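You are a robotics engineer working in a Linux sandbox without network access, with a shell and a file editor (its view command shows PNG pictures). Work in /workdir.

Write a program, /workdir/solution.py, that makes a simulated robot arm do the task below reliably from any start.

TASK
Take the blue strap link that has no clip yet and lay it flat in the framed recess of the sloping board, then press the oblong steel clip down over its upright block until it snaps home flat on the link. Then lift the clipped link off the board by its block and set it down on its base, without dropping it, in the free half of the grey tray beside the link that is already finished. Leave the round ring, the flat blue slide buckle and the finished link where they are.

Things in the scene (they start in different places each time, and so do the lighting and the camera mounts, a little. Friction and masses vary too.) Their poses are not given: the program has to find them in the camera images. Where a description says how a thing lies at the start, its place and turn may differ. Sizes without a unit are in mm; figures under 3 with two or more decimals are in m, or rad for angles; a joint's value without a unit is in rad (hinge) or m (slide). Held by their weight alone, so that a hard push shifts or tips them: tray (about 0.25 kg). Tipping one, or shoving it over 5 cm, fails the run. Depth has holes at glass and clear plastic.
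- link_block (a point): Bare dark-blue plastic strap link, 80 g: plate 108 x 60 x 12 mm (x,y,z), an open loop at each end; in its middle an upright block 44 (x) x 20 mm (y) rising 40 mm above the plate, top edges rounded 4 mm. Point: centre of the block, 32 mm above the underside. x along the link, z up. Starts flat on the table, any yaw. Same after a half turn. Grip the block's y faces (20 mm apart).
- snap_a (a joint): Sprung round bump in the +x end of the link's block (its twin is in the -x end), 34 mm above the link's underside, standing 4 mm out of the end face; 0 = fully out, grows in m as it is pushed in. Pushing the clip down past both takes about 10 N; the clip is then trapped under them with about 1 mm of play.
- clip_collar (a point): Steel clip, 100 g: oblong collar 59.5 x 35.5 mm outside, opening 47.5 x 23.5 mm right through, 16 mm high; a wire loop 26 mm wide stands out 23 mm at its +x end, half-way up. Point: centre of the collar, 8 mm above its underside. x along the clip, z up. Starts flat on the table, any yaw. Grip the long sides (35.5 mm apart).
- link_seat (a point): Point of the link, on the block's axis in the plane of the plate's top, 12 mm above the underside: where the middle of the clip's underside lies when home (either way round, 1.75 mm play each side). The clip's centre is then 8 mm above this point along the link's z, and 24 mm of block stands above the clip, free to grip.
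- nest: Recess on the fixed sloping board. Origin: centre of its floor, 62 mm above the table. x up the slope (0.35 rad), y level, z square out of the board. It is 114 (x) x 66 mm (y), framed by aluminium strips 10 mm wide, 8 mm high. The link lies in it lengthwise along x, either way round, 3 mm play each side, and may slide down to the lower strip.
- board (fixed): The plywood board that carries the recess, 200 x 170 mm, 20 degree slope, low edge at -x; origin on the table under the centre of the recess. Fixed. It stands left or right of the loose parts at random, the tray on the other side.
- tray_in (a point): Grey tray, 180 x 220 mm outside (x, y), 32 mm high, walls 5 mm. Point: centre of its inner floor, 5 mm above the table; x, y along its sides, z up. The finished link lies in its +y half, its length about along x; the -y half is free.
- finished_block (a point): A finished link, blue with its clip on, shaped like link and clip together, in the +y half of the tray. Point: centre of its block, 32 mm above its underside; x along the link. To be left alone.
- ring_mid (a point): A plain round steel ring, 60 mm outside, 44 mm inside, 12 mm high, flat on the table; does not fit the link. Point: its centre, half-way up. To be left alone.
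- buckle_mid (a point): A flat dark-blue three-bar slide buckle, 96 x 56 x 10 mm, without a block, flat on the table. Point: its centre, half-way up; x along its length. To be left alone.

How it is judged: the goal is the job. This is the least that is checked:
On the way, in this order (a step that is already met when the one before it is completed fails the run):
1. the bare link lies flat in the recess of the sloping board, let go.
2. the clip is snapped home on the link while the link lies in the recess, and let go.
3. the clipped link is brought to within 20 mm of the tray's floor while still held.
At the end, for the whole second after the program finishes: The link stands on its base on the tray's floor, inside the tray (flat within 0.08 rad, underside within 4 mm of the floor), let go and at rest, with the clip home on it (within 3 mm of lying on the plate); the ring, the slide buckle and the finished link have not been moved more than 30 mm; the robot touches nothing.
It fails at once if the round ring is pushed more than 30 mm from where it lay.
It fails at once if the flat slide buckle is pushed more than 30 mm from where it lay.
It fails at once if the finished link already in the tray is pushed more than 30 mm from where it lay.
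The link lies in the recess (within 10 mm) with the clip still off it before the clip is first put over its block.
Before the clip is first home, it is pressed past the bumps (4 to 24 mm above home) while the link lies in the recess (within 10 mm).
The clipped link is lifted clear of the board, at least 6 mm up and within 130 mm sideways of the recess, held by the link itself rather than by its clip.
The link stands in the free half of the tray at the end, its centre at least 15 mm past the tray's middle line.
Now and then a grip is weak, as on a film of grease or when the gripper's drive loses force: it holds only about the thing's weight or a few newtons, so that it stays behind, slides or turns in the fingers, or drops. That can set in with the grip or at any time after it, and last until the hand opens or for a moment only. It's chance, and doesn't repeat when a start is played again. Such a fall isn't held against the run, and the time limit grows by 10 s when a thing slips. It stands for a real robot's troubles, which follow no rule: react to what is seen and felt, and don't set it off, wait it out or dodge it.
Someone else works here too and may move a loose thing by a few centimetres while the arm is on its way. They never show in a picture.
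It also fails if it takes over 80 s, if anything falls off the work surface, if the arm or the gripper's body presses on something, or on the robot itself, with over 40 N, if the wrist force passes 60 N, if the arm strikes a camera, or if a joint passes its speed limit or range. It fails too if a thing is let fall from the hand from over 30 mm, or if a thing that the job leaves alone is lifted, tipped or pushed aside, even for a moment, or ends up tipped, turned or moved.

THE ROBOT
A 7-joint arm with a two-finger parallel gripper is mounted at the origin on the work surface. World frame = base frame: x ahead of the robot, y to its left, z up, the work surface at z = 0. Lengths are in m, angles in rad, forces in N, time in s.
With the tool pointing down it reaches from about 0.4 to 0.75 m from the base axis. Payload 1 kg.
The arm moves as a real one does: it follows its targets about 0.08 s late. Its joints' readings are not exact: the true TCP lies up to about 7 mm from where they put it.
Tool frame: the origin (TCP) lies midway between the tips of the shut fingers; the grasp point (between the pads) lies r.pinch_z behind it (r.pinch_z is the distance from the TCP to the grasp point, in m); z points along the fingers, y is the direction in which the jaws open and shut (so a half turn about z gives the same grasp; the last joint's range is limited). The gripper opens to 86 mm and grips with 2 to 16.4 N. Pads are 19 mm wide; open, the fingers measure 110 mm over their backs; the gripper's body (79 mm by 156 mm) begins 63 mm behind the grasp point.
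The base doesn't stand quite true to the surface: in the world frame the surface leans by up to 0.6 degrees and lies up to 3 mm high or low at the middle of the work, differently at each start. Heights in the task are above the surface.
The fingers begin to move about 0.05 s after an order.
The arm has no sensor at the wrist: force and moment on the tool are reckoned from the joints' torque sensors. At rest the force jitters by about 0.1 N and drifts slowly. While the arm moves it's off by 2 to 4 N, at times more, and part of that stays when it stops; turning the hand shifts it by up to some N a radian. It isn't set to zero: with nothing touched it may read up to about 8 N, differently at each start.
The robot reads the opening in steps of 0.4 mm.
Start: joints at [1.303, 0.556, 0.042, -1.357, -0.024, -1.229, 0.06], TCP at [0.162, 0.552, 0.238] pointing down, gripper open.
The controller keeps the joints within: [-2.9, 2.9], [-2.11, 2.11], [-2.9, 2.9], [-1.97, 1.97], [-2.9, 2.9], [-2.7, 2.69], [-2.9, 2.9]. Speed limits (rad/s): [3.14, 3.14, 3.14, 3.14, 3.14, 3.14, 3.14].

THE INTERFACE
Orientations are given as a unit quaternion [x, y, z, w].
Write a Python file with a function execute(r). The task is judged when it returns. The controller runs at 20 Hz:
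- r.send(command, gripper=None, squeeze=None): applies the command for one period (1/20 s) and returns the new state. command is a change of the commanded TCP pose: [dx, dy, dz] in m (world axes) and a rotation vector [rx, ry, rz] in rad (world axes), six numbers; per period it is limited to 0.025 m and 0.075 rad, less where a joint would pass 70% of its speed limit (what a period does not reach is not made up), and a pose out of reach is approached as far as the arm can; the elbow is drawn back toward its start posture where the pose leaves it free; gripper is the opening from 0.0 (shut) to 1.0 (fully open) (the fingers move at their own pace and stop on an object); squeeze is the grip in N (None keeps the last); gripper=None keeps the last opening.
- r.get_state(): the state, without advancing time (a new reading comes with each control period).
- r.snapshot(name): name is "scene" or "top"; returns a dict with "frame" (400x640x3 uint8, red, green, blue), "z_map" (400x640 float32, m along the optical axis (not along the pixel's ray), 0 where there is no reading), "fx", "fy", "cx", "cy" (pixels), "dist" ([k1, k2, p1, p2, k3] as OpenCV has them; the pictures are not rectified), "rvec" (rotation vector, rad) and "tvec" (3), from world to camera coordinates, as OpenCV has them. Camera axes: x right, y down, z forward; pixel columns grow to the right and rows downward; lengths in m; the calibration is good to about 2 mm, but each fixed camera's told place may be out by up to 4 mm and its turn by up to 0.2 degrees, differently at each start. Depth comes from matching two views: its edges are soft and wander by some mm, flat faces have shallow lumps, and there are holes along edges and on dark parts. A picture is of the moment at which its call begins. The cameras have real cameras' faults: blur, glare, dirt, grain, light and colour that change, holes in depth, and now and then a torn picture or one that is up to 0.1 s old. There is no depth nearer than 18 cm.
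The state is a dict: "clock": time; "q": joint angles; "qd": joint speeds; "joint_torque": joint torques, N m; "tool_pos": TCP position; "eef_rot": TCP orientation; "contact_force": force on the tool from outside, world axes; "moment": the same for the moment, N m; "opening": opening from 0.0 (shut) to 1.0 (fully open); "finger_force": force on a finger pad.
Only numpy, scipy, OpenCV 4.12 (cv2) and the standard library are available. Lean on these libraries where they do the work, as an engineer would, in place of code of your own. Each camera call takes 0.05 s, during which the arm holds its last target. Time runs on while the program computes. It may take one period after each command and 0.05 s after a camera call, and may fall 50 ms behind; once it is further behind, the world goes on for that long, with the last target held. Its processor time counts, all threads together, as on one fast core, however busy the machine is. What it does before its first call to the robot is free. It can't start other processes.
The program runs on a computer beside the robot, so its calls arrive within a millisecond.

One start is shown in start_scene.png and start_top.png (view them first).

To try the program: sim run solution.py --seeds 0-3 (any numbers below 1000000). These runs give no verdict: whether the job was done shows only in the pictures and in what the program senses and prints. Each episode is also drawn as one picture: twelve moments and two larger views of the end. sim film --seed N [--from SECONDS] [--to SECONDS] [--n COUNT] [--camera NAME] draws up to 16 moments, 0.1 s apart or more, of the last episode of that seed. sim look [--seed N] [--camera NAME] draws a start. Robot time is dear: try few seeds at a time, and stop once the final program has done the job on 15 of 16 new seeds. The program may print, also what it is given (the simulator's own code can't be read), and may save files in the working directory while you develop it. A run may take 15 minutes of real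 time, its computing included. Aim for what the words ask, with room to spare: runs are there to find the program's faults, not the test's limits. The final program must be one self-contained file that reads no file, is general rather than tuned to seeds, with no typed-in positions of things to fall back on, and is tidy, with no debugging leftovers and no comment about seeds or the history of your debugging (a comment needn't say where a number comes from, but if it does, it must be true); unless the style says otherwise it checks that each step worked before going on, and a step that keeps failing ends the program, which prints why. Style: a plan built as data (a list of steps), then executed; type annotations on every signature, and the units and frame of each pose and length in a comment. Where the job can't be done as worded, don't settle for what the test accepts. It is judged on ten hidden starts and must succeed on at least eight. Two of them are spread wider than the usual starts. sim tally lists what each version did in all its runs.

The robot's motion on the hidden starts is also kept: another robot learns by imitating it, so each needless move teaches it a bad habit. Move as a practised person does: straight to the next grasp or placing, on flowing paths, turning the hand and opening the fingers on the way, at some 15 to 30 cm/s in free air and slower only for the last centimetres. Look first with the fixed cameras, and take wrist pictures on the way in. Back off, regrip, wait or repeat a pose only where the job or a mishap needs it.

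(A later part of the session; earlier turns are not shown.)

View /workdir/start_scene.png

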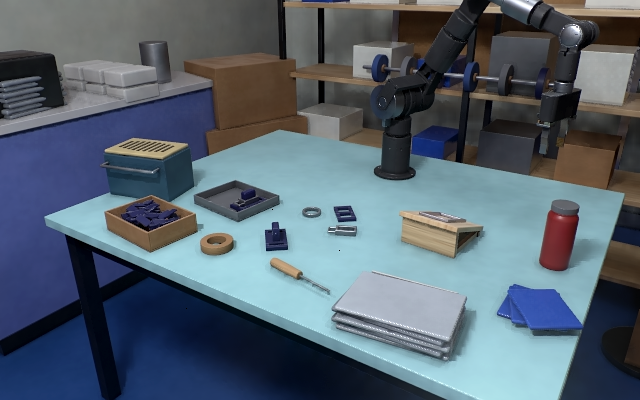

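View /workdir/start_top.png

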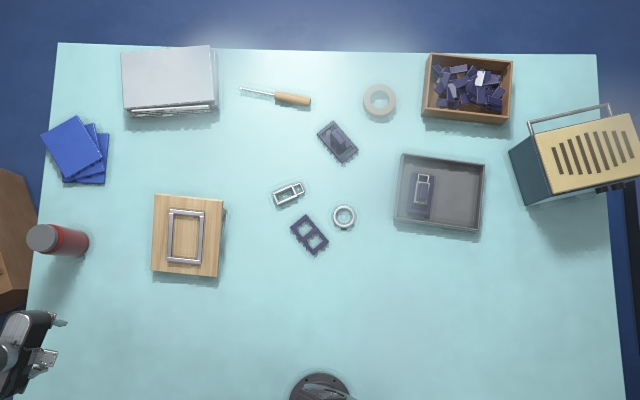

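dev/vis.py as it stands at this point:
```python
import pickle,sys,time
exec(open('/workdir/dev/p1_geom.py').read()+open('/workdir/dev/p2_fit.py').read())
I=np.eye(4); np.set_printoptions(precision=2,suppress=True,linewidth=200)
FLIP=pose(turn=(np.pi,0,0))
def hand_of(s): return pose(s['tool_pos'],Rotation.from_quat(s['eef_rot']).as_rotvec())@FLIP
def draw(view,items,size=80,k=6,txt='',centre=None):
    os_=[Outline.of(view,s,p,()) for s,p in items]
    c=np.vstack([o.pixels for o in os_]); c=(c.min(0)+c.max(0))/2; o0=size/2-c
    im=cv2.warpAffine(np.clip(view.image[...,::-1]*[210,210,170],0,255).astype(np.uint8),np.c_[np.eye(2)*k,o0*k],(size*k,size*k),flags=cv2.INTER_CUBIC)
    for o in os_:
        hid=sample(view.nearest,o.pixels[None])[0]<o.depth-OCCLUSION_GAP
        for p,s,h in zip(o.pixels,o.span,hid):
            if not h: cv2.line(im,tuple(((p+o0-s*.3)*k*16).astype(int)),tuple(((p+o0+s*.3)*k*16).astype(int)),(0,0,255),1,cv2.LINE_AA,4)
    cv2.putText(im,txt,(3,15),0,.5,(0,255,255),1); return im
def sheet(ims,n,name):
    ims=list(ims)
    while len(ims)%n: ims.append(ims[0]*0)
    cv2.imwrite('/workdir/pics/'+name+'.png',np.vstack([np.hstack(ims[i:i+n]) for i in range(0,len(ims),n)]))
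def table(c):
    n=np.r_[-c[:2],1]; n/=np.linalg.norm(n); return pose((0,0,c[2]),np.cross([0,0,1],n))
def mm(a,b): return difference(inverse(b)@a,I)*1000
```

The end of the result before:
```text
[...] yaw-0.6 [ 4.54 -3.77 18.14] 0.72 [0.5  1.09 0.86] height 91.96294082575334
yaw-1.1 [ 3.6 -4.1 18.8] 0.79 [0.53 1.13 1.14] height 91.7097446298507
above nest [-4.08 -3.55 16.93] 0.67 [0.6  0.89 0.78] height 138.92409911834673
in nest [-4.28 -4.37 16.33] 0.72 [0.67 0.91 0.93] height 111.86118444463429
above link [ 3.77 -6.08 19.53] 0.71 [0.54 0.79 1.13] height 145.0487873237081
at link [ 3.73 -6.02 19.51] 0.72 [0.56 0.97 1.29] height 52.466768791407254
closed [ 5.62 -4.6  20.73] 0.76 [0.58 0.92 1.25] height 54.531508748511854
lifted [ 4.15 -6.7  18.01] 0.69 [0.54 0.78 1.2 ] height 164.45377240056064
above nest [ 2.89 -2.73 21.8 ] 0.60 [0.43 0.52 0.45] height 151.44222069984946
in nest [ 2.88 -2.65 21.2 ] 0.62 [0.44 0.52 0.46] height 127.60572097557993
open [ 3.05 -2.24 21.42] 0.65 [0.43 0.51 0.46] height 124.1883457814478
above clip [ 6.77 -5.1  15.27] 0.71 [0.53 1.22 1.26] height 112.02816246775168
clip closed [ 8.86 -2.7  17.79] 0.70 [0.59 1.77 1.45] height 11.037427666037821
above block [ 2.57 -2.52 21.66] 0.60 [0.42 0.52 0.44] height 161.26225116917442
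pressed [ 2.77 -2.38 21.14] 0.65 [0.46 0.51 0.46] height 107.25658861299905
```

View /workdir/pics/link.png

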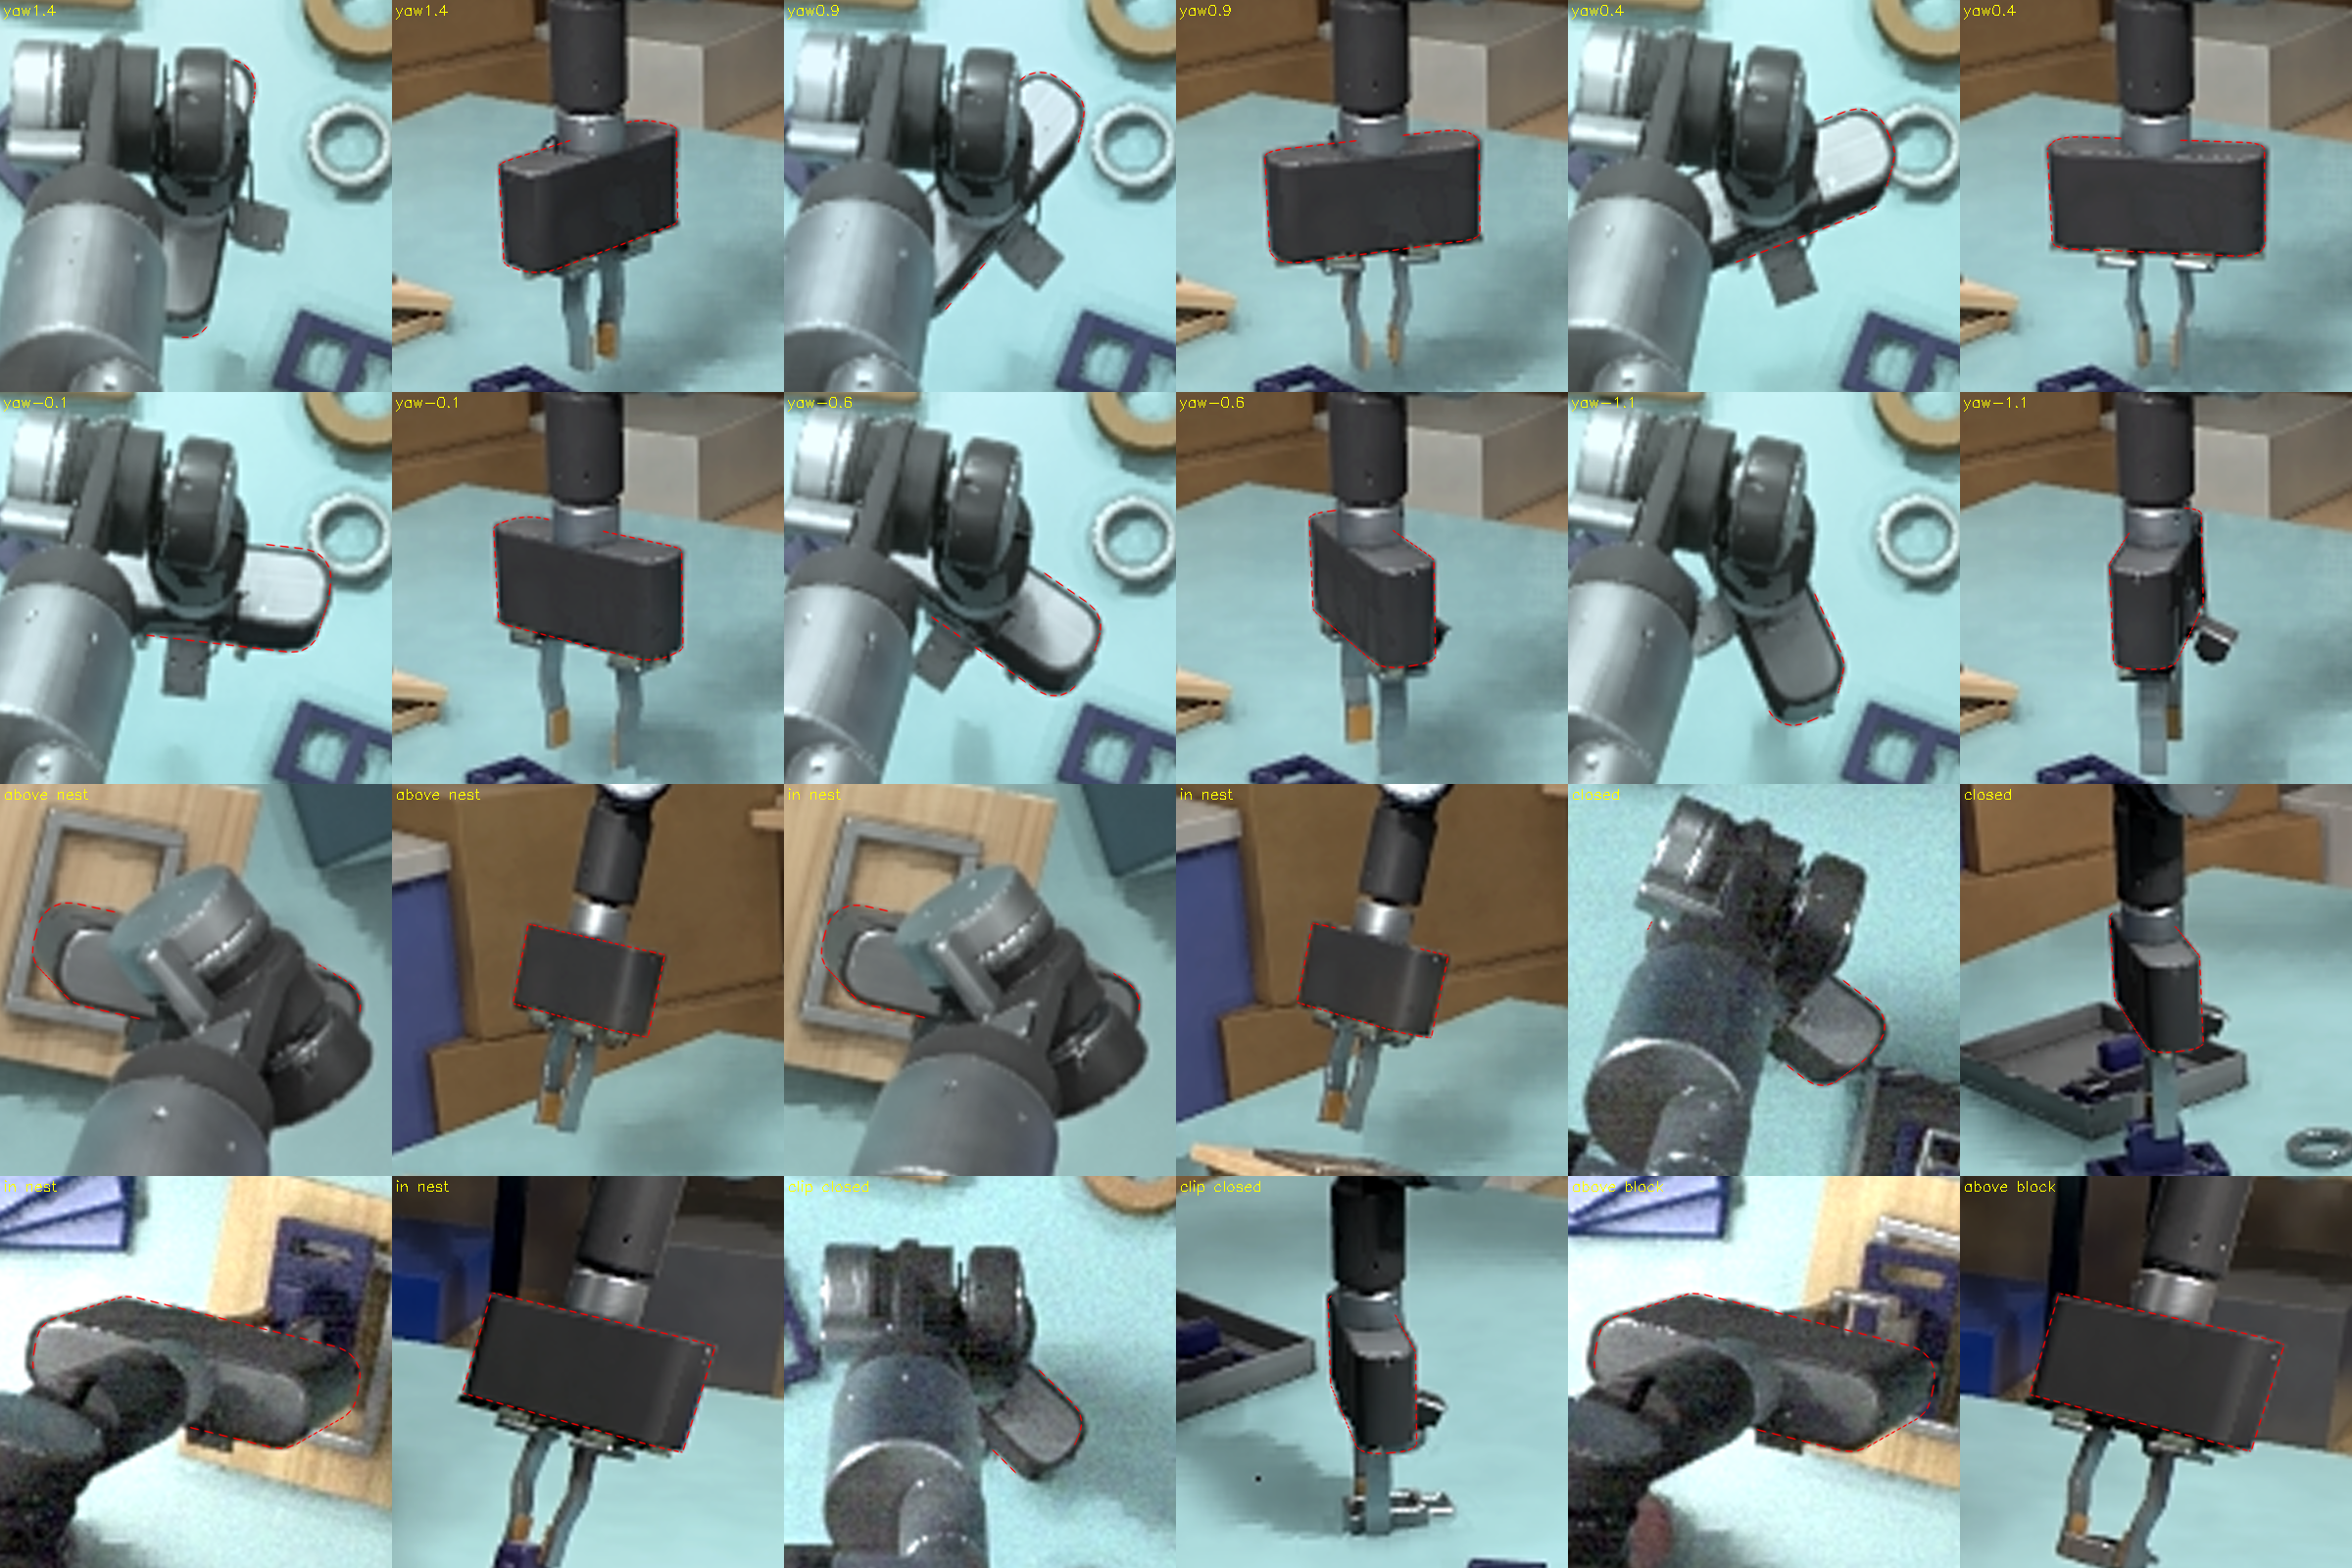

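```bash
cd /workdir; cat > dev/t4.py <<'E'
from vis import *
for fn,rs in(('x_531',[(6.3,7.4),(12.3,14.0),(21.4,22.1)]),('x_629',[(13.7,15.2)])):
    d=pickle.load(open(f'data/{fn}.pkl','rb'))
    for a,b in rs:
        L=[l for l in d['log'] if a<l['clock']<b]; q0=L[-1]['q']
        np.set_printoptions(precision=1)
        for l in L: print('%.2f'%l['clock'],(l['cp']-L[-1]['cp'])*1000,(l['tool_pos']-L[-1]['cp'])*1000,(l['q']-q0)*1000,l['joint_torque'][:4],l['contact_force'])
        print()
E
python3 dev/t4.py
```

```text
6.34 [0.  0.  6.9] [ 2.2  0.6 21.6] [ 30.9  -8.1 -53.4  23.2  49.2 -36.3 -37.9] [ -2.7 -25.4   0.4   5.5] [-2.4 -1.2 -1.7]
6.39 [0.  0.  3.2] [ 1.9  0.7 15.9] [ 28.1  -0.5 -48.6  19.6  47.5 -25.5 -36.6] [ -2.9 -26.7   0.2   5.7] [-2.7 -0.5 -1.9]
6.44 [0.  0.  0.8] [ 1.6  0.7 11.4] [ 25.6   5.4 -44.3  16.5  45.5 -17.1 -35.1] [ -2.4 -27.4   0.6   5.8] [-3.4 -0.9 -1.1]
6.49 [0. 0. 0.] [1.4 0.7 8.3] [ 23.4   9.3 -40.5  14.3  43.1 -11.1 -33.3] [ -2.1 -29.    0.6   6.2] [-4.1 -1.4 -2.3]
6.54 [0. 0. 0.] [1.3 0.7 6.8] [ 21.5  10.7 -37.3  12.8  40.3  -7.9 -31.2] [ -2.2 -28.2   0.7   5.9] [-3.7 -1.3 -1.5]
6.59 [0. 0. 0.] [1.5 0.6 6.7] [ 20.   10.2 -34.7  12.1  37.3  -6.7 -29. ] [ -2.4 -30.7   0.9   5.8] [-4.1 -0.9 -1.2]
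6.64 [0. 0. 0.] [2.  0.2 6.7] [ 18.6   9.8 -32.4  12.1  34.1  -5.5 -26.7] [ -2.9 -33.3   1.1   5.3] [-3.8 -0.6 -0.6]
6.69 [0. 0. 0.] [1.8 0.4 5.9] [ 17.   10.3 -29.5  11.2  31.3  -4.9 -24.4] [ -2.5 -36.3   0.9   5.1] [-3.3 -1.3 -1.4]
6.84 [0. 0. 0.] [1.  0.6 5.2] [ 14.9  10.1 -25.8   9.3  27.3  -4.5 -21.2] [ -3.2 -41.5   1.    4.7] [-2.3 -0.9 -1.3]
6.89 [0. 0. 0.] [1.2 0.6 5.1] [ 14.2  10.  -24.1   9.1  25.4  -4.2 -19.7] [ -3.5 -45.3   0.7   4.7] [-1.9 -0.6 -0.9]
6.94 [0. 0. 0.] [1.1 0.8 4.6] [ 12.8  10.1 -21.5   8.2  22.8  -3.6 -17.8] [ -3.4 -47.5   0.4   4.9] [-2.5 -0.4 -1.3]
6.99 [0. 0. 0.] [0.4 1.1 4.1] [ 11.2   9.7 -18.8   6.5  20.3  -3.6 -15.7] [ -3.  -47.6   0.5   5.3] [-2.8 -0.6 -0.9]
7.04 [0. 0. 0.] [0.4 0.9 4.5] [  9.7   8.2 -16.4   5.5  17.5  -3.1 -13.6] [ -3.  -46.8   0.7   5.4] [-2.9 -0.8 -1. ]
7.09 [0. 0. 0.] [1.  0.6 5.2] [  8.2   6.4 -14.1   5.2  14.7  -2.3 -11.6] [ -2.6 -46.    1.1   5.2] [-3.1 -1.3 -1.2]
7.14 [0. 0. 0.] [1.3 0.5 5.8] [  6.7   4.8 -11.7   4.6  12.1  -1.9  -9.6] [ -3.  -45.7   0.8   5.1] [-2.8 -0.4 -1. ]
7.19 [0. 0. 0.] [1.4 0.6 6. ] [ 5.4  3.5 -9.3  3.7  9.6 -1.6 -7.6] [ -2.9 -45.6   1.    5.4] [-3.3 -0.6 -0.7]
7.24 [0. 0. 0.] [1.6 0.8 6.3] [ 4.   2.3 -6.6  2.9  7.4 -1.  -5.2] [ -2.7 -45.8   0.9   5.5] [-3.8 -0.7 -1.2]
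7.29 [0. 0. 0.] [1.3 0.8 6.2] [ 2.8  1.5 -4.4  1.7  4.7 -0.7 -3.8] [ -2.8 -46.1   1.1   5.7] [-4.2 -0.5  0.4]
7.34 [0. 0. 0.] [1.3 0.8 6.3] [ 1.3  0.7 -2.2  0.8  2.4 -0.3 -1.9] [ -2.7 -46.5   1.    5.8] [-4.2 -0.6 -2.2]
7.39 [0. 0. 0.] [1.2 0.8 6.3] [0. 0. 0. 0. 0. 0. 0.] [ -2.8 -46.7   0.9   5.8] [-4.  -0.4 -2.1]

12.34 [-5.8 -6.3 19. ] [ -2.1 -12.4  26.5] [  0.1 -39.6 -13.2 -19.6  17.  -20.2 -18.5] [  3.6 -24.5  -0.2  12.9] [-1.2 -2.3 -2.3]
12.39 [-6.1 -3.5 18.9] [-2.4 -8.9 26.5] [  3.4 -35.7 -11.8 -12.4  14.4 -24.  -15. ] [  3.5 -24.5  -0.6  12.9] [-2.2 -1.8 -2.2]
12.44 [-6.4 -1.3 18.9] [-3.1 -5.5 26.2] [  6.7 -32.3 -10.   -6.4  12.3 -27.1 -12.1] [  3.4 -25.2  -0.8  12.8] [-1.7 -1.6 -2.7]
12.49 [-6.5  0.3 18.8] [-3.9 -2.4 25.8] [  9.5 -29.6  -8.1  -1.6  10.7 -29.7  -9.7] [  2.9 -25.8  -1.3  13.1] [-2.4 -1.8 -3.4]
12.54 [-6.6  1.3 18.8] [-4.5 -0.1 25.6] [ 11.5 -27.6  -6.5   2.1   9.4 -31.6  -8. ] [  2.7 -25.8  -1.3  12.9] [-2.3 -1.4 -2.9]
12.59 [-6.7  1.6 18.8] [-4.8  1.3 25.6] [ 12.6 -26.4  -5.6   4.4   8.3 -32.9  -6.7] [  2.7 -26.2  -1.3  13.1] [-2.7 -1.9 -3.4]
12.64 [-6.7  1.6 18.8] [-4.8  1.7 25.6] [ 12.8 -26.   -5.1   5.4   7.6 -33.7  -6. ] [  2.9 -25.7  -1.2  13.2] [-3.  -2.1 -2.8]
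12.69 [-6.7  1.6 18.8] [-4.6  1.6 25.7] [ 12.5 -26.   -4.9   5.5   7.2 -34.1  -5.7] [  2.6 -25.8  -0.8  13.3] [-2.8 -2.3 -2.6]
12.74 [-6.7  1.6 18.8] [-4.5  1.4 25.7] [ 12.3 -26.1  -4.8   5.4   6.7 -34.3  -5.4] [  2.2 -26.4  -0.6  13.1] [-2.6 -2.2 -2.7]
12.79 [-6.7  1.6 18.8] [-4.6  1.6 25.6] [ 12.4 -26.   -4.4   5.5   6.5 -34.2  -5.3] [  1.9 -26.8  -0.7  13.1] [-2.8 -2.2 -2.8]
12.84 [-6.7  1.6 18.8] [-5.   2.  25.5] [ 12.6 -26.1  -3.8   5.4   6.5 -34.3  -5.1] [  1.6 -26.8  -0.9  13. ] [-3.2 -2.2 -2.2]
12.89 [-6.7  1.6 18.8] [-5.2  2.4 25.4] [ 12.7 -26.1  -3.2   5.5   6.3 -34.2  -5. ] [  1.3 -27.5  -1.   12.9] [-3.2 -1.8 -2.4]
12.94 [-6.7  1.6 18.8] [-5.2  2.4 25.4] [ 12.6 -26.   -2.8   5.5   5.9 -34.2  -4.8] [  1.1 -27.9  -0.9  12.8] [-3.  -2.3 -2.4]
12.99 [-6.7  1.6 18.8] [-5.2  2.3 25.4] [ 12.5 -26.1  -2.7   5.4   5.6 -34.3  -4.6] [  0.6 -28.3  -0.8  12.6] [-2.9 -2.3 -2.4]
13.04 [-6.7  1.6 18.8] [-5.1  2.4 25.4] [ 12.4 -26.1  -2.5   5.5   5.4 -34.2  -4.5] [  0.4 -29.   -0.8  12.6] [-2.6 -2.  -2.7]
13.09 [-6.7  1.6 18.8] [-5.3  2.6 25.4] [ 12.6 -26.1  -2.2   5.4   5.2 -34.2  -4.3] [  0.1 -29.4  -0.7  12.4] [-2.8 -2.1 -2.5]
13.24 [-6.3  1.5 17.6] [-5.5  2.8 25.3] [ 12.5 -26.1  -1.7   5.4   4.9 -34.3  -4.1] [ -1.7 -27.3  -0.7  12. ] [-3.3 -2.4 -2.5]
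13.29 [-5.8  1.4 16.4] [-5.3  2.7 25.3] [ 12.5 -26.1  -1.7   5.5   4.6 -34.2  -3.8] [ -3.7 -22.3  -0.7  11.3] [-2.9 -2.1 -2. ]
13.34 [-5.4  1.3 15.3] [-5.1  3.  25.2] [ 12.6 -25.7  -1.8   5.5   4.1 -33.1  -3.6] [ -4.5 -22.7  -0.5  10.8] [-2.9 -2.7 -2. ]
13.39 [-5.   1.2 14.1] [-4.7  4.  24.3] [ 12.3 -24.   -1.3   5.8   3.7 -29.5  -3.3] [ -4.6 -23.1  -0.7  10.3] [-3.2 -2.3 -1.8]
13.44 [-4.6  1.1 12.9] [-4.3  4.1 22.8] [ 11.4 -21.7  -0.9   5.5   3.6 -26.8  -3. ] [ -4.7 -24.3  -1.    9.6] [-3.4 -2.3 -2.2]
13.49 [-4.2  1.  11.7] [-3.8  3.8 21.3] [ 10.3 -19.4  -0.7   5.3   3.5 -24.7  -2.7] [ -4.9 -24.7  -1.2   8.6] [-3.5 -1.7 -2. ]
13.54 [-3.8  0.9 10.6] [-2.7  3.7 20.2] [  8.8 -17.2  -0.8   5.5   2.8 -21.7  -2.4] [ -4.7 -24.8  -1.2   7.9] [-4.  -1.4 -2. ]
13.59 [-3.3  0.8  9.4] [-1.8  3.5 19.2] [  7.5 -15.3  -0.9   5.6   2.3 -19.1  -2.1] [ -4.3 -24.7  -1.    7. ] [-3.3 -1.7 -2.5]
13.64 [-2.9  0.7  8.2] [-1.2  3.3 18.1] [  6.3 -13.3  -0.8   5.5   2.1 -16.9  -1.8] [ -4.2 -24.7  -0.9   6.1] [-1.8 -0.7 -2.4]
13.69 [-2.5  0.6  7. ] [-0.6  3.1 16.8] [  5.3 -11.4  -0.8   4.8   1.8 -13.9  -1.6] [ -4.1 -25.1  -0.7   6.2] [-1.3 -0.6 -2.8]
13.74 [-2.1  0.5  5.9] [-0.4  2.4 15.3] [  4.4  -9.5  -0.8   3.6   1.5 -11.9  -1.3] [ -4.2 -25.3  -0.7   6.7] [-1.9 -1.  -3.4]
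13.79 [-1.7  0.4  4.7] [-0.1  1.8 13.8] [ 3.4 -7.5 -0.8  2.5  1.3 -9.6 -1. ] [ -3.9 -25.4  -0.5   6.6] [-1.4 -1.3 -3.4]
13.84 [-1.3  0.3  3.5] [ 0.3  1.4 12.4] [ 2.5 -5.6 -0.8  1.7  0.9 -7.2 -0.8] [ -3.5 -25.5  -0.1   6.8] [-1.  -1.7 -3.2]
13.89 [-0.8  0.2  2.3] [ 0.8  1.1 11.1] [ 1.6 -3.7 -0.8  1.   0.6 -4.8 -0.5] [ -3.9 -25.1  -0.1   6.5] [-1.5 -1.4 -2.7]
13.94 [-0.4  0.1  1.2] [1.2 0.9 9.9] [ 0.8 -1.9 -0.6  0.5  0.2 -2.5 -0.3] [ -3.9 -25.3  -0.9   6.6] [-1.4 -1.4 -3.1]
13.99 [0. 0. 0.] [1.3 1.1 8.6] [0. 0. 0. 0. 0. 0. 0.] [ -4.2 -25.5  -1.4   6.6] [-2.1 -0.6 -3.4]

21.44 [ 0.   0.  -2.8] [1.7 0.6 5.7] [ 0.9 -2.7 -2.5 -1.2  3.6 -3.2 -2.8] [ -3.7 -25.2   0.9   4.7] [-2.6 -0.2 -1.7]
21.49 [ 0.  0. -4.] [1.7 0.6 4.4] [ 0.7 -0.7 -2.2 -1.5  3.3 -0.8 -2.6] [ -3.4 -24.8   1.3   4.7] [-2.8 -0.9 -0.9]
21.54 [ 0.  0. -4.] [2.4 0.5 4.3] [ 0.6 -0.2 -2.2 -1.1  3.   1.1 -2.3] [ -3.8 -23.4   1.3   4.3] [-1.   0.3  2.7]
21.59 [ 0.  0. -4.] [2.4 0.5 4.2] [ 0.7  0.1 -2.2 -0.5  2.9  0.3 -2.2] [ -4.  -22.5   1.6   4.2] [-4.1  0.5  8. ]
21.64 [ 0.  0. -4.] [2.4 0.5 4.2] [ 0.7  0.1 -2.2 -0.5  2.5  0.1 -2. ] [ -3.9 -23.    2.    4.2] [-4.  -0.1  5.5]
21.69 [ 0.  0. -4.] [2.4 0.5 4.2] [ 0.7 -0.1 -2.1 -0.8  2.5  0.6 -1.9] [ -4.  -23.2   2.2   4. ] [-3.7  0.4  6.5]
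21.74 [ 0.  0. -4.] [2.4 0.5 4.2] [ 0.6  0.  -1.8 -0.6  2.   0.2 -1.5] [ -4.  -23.4   1.4   4. ] [-4.2 -0.   6.6]
21.79 [ 0.   0.  -3.4] [2.4 0.5 4.2] [ 0.3 -0.  -1.5 -0.6  1.7  0.1 -1.4] [ -3.7 -25.4   1.6   3.9] [-4.3  0.1  7. ]
21.84 [ 0.  0. -2.] [2.4 0.5 4.3] [ 0.2 -0.1 -1.3 -0.7  1.5  0.1 -1.1] [ -3.7 -31.1   1.6   4. ] [-4.1 -0.2  7. ]
21.89 [ 0.   0.  -0.6] [2.4 0.5 4.3] [ 0.2 -0.1 -1.2 -0.6  1.2 -0.  -1. ] [ -3.7 -37.8   1.7   4.1] [-4.1 -0.1  7.1]
21.94 [0. 0. 0.] [2.4 0.5 4.3] [ 0.  -0.1 -1.  -0.4  1.  -0.5 -0.7] [ -3.6 -41.5   1.7   4.2] [-3.5 -0.5  6.6]
21.99 [0. 0. 0.] [2.4 0.5 4.3] [-0.1 -0.  -0.8 -0.3  0.7 -0.9 -0.5] [ -3.5 -41.5   1.6   4.2] [-2.9 -0.6  5.8]
22.04 [0. 0. 0.] [2.9 0.9 4.3] [-0.   0.1 -0.2  0.3  0.5 -0.2 -0.3] [ -3.5 -40.8   1.4   4.3] [-2.4 -0.8  5.5]
22.09 [0. 0. 0.] [2.9 0.9 4.3] [0. 0. 0. 0. 0. 0. 0.] [ -3.9 -40.5   1.4   4. ] [-1.8 -0.8  5. ]

13.73 [ 0.1 18.1 10.8] [-0.8 28.3  7.5] [ 68.4 -34.5 -14.8 -42.6 -62.7   1.9 181.1] [ -0.1 -36.7   5.3  10.2] [-1.9 -4.4  0.7]
13.78 [-1.3 13.  11.5] [-1.9 21.8  8.7] [ 43.9 -34.5  -1.4 -37.8 -58.6  -0.6 148.1] [ -0.2 -34.7   5.    9.7] [-1.6 -3.9  1.6]
13.83 [-2.5  8.8 12. ] [-2.8 16.2 10. ] [ 22.6 -34.5  10.1 -33.1 -54.6  -3.6 119. ] [ -0.2 -32.9   4.8   9.3] [-0.9 -4.   1.8]
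13.88 [-3.4  5.4 12.4] [-3.6 11.3 11.2] [  4.9 -34.5  19.6 -28.7 -50.9  -6.5  94. ] [  0.5 -31.4   5.3   9.6] [-1.7 -4.4  1. ]
13.93 [-4.1  3.  12.7] [-4.2  7.4 12.3] [ -9.2 -34.6  26.8 -24.8 -47.4  -9.3  73.3] [  0.7 -30.    5.4   9.9] [-1.5 -4.7 -0.2]
13.98 [-4.5  1.4 12.9] [-4.7  4.3 13.2] [-19.6 -34.5  31.9 -21.5 -44.2 -11.5  57.1] [  0.2 -26.8   4.6   9.7] [-0.3 -3.8  0.5]
14.03 [-4.6  0.9 12.9] [-4.8  2.4 14. ] [-26.  -34.5  34.7 -18.5 -40.4 -13.9  45.3] [  0.4 -22.    4.5   9.7] [-0.1 -3.7  0.2]
14.08 [-4.6  0.9 12.9] [-3.8  1.4 14.9] [-28.2 -34.4  35.7 -15.4 -36.8 -15.3  38.2] [  0.3 -17.2   4.9   9.8] [-0.4 -4.2 -0.4]
14.13 [-4.6  0.9 12.9] [-2.1  1.6 15.8] [-27.3 -34.6  36.1 -12.7 -33.5 -16.3  34.1] [  4.7 -14.7   4.5   9.6] [-1.4 -5.2  0.2]
14.18 [-4.6  0.9 12.9] [-0.6  1.9 16. ] [-26.4 -33.6  36.6 -10.3 -30.4 -16.9  31.1] [  6.4 -13.6   3.    9.2] [-1.7 -5.5  1.5]
14.23 [-4.6  0.9 12.9] [-0.5  1.8 15. ] [-26.6 -31.1  36.1  -8.9 -28.4 -17.4  28.7] [  7.4 -15.2   0.4   9.3] [-2.4 -5.8  1.2]
14.28 [-4.6  0.9 12.9] [-0.6  2.3 13.7] [-26.3 -28.6  35.6  -8.3 -26.4 -18.3  26.5] [  8.1 -16.   -1.9   9.4] [-2.5 -5.1  2. ]
14.33 [-4.6  0.9 12.9] [-0.2  3.2 12.6] [-23.8 -26.4  34.2  -7.8 -24.2 -18.6  24.5] [  6.8 -16.7  -2.4   9.1] [-1.2 -5.3  1.9]
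14.38 [-4.6  0.9 12.9] [-0.4  3.6 11.9] [-21.5 -25.1  31.4  -7.4 -22.3 -19.2  22.6] [  6.3 -17.   -2.4   9.6] [-1.5 -5.2  0.8]
14.43 [-4.6  0.9 12.9] [-1.4  2.9 11.6] [-19.9 -24.3  27.5  -6.8 -21.  -19.3  20.9] [  6.3 -16.6  -2.4   9.3] [-1.1 -5.4  1. ]
14.48 [-4.6  0.9 12.9] [-2.4  2.  11.6] [-18.7 -24.   23.3  -6.4 -19.7 -19.5  19.2] [  6.8 -16.4  -2.    9.3] [-1.6 -5.   1.2]
14.53 [-4.6  0.9 12.9] [-3.2  1.4 11.7] [-17.3 -24.   19.8  -5.9 -18.  -19.8  17.5] [  6.8 -16.2  -2.    9.5] [-1.6 -4.7  1.2]
14.68 [-4.2  0.8 11.7] [-3.3  1.4 11.9] [-14.3 -23.9  15.8  -5.1 -15.4 -20.3  15. ] [  6.9 -14.5  -2.5   9.7] [-1.4 -5.   0.4]
14.73 [-3.8  0.8 10.6] [-3.3  1.3 11.5] [-13.1 -22.9  14.2  -4.6 -14.3 -20.1  13.8] [  6.8 -14.2  -2.1   9.5] [-1.6 -5.2  0.9]
14.78 [-3.4  0.7  9.4] [-3.4  1.6 10.2] [-11.6 -20.3  12.5  -4.1 -12.7 -19.7  12.3] [  7.1 -15.2  -1.8   9.2] [-1.9 -5.7  1.2]
14.83 [-2.9  0.6  8.2] [-3.4  1.7  8.6] [-10.  -17.3  10.7  -4.2 -10.9 -17.4  10.6] [  6.8 -16.1  -2.1   9.3] [-1.5 -5.6  1.1]
14.88 [-2.5  0.5  7. ] [-3.   1.4  7.4] [ -8.5 -14.6   8.9  -3.9  -9.3 -14.4   9. ] [  7.  -16.4  -1.9   9.1] [-1.1 -6.1  1.2]
14.93 [-2.1  0.4  5.9] [-2.5  0.9  6.5] [ -7.  -12.1   7.2  -3.1  -7.7 -11.5   7.3] [  6.5 -16.3  -2.5   9. ] [-0.5 -5.3  1. ]
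14.98 [-1.7  0.3  4.7] [-2.   0.6  5.6] [-5.6 -9.7  5.6 -2.4 -6.1 -8.9  5.8] [  6.7 -16.3  -2.3   9. ] [-0.6 -5.7  0.8]
15.03 [-1.3  0.3  3.5] [-1.6  0.3  4.6] [-4.2 -7.4  4.1 -1.8 -4.5 -6.5  4.2] [  6.6 -16.2  -2.4   9.2] [-1.2 -5.2  1. ]
15.08 [-0.8  0.2  2.3] [-1.2  0.2  3.6] [-2.8 -5.   2.7 -1.2 -3.  -4.2  2.8] [  6.2 -16.   -2.7   9.1] [-0.7 -4.7  1.7]
15.13 [-0.4  0.1  1.2] [-0.8  0.   2.6] [-1.4 -2.5  1.3 -0.6 -1.5 -2.1  1.4] [  6.2 -16.2  -2.7   9.1] [-0.6 -4.8  1.1]
15.18 [0. 0. 0.] [-0.4 -0.1  1.5] [0. 0. 0. 0. 0. 0. 0.] [  6.4 -16.5  -2.5   9.2] [-1.  -5.1  0.9]
```

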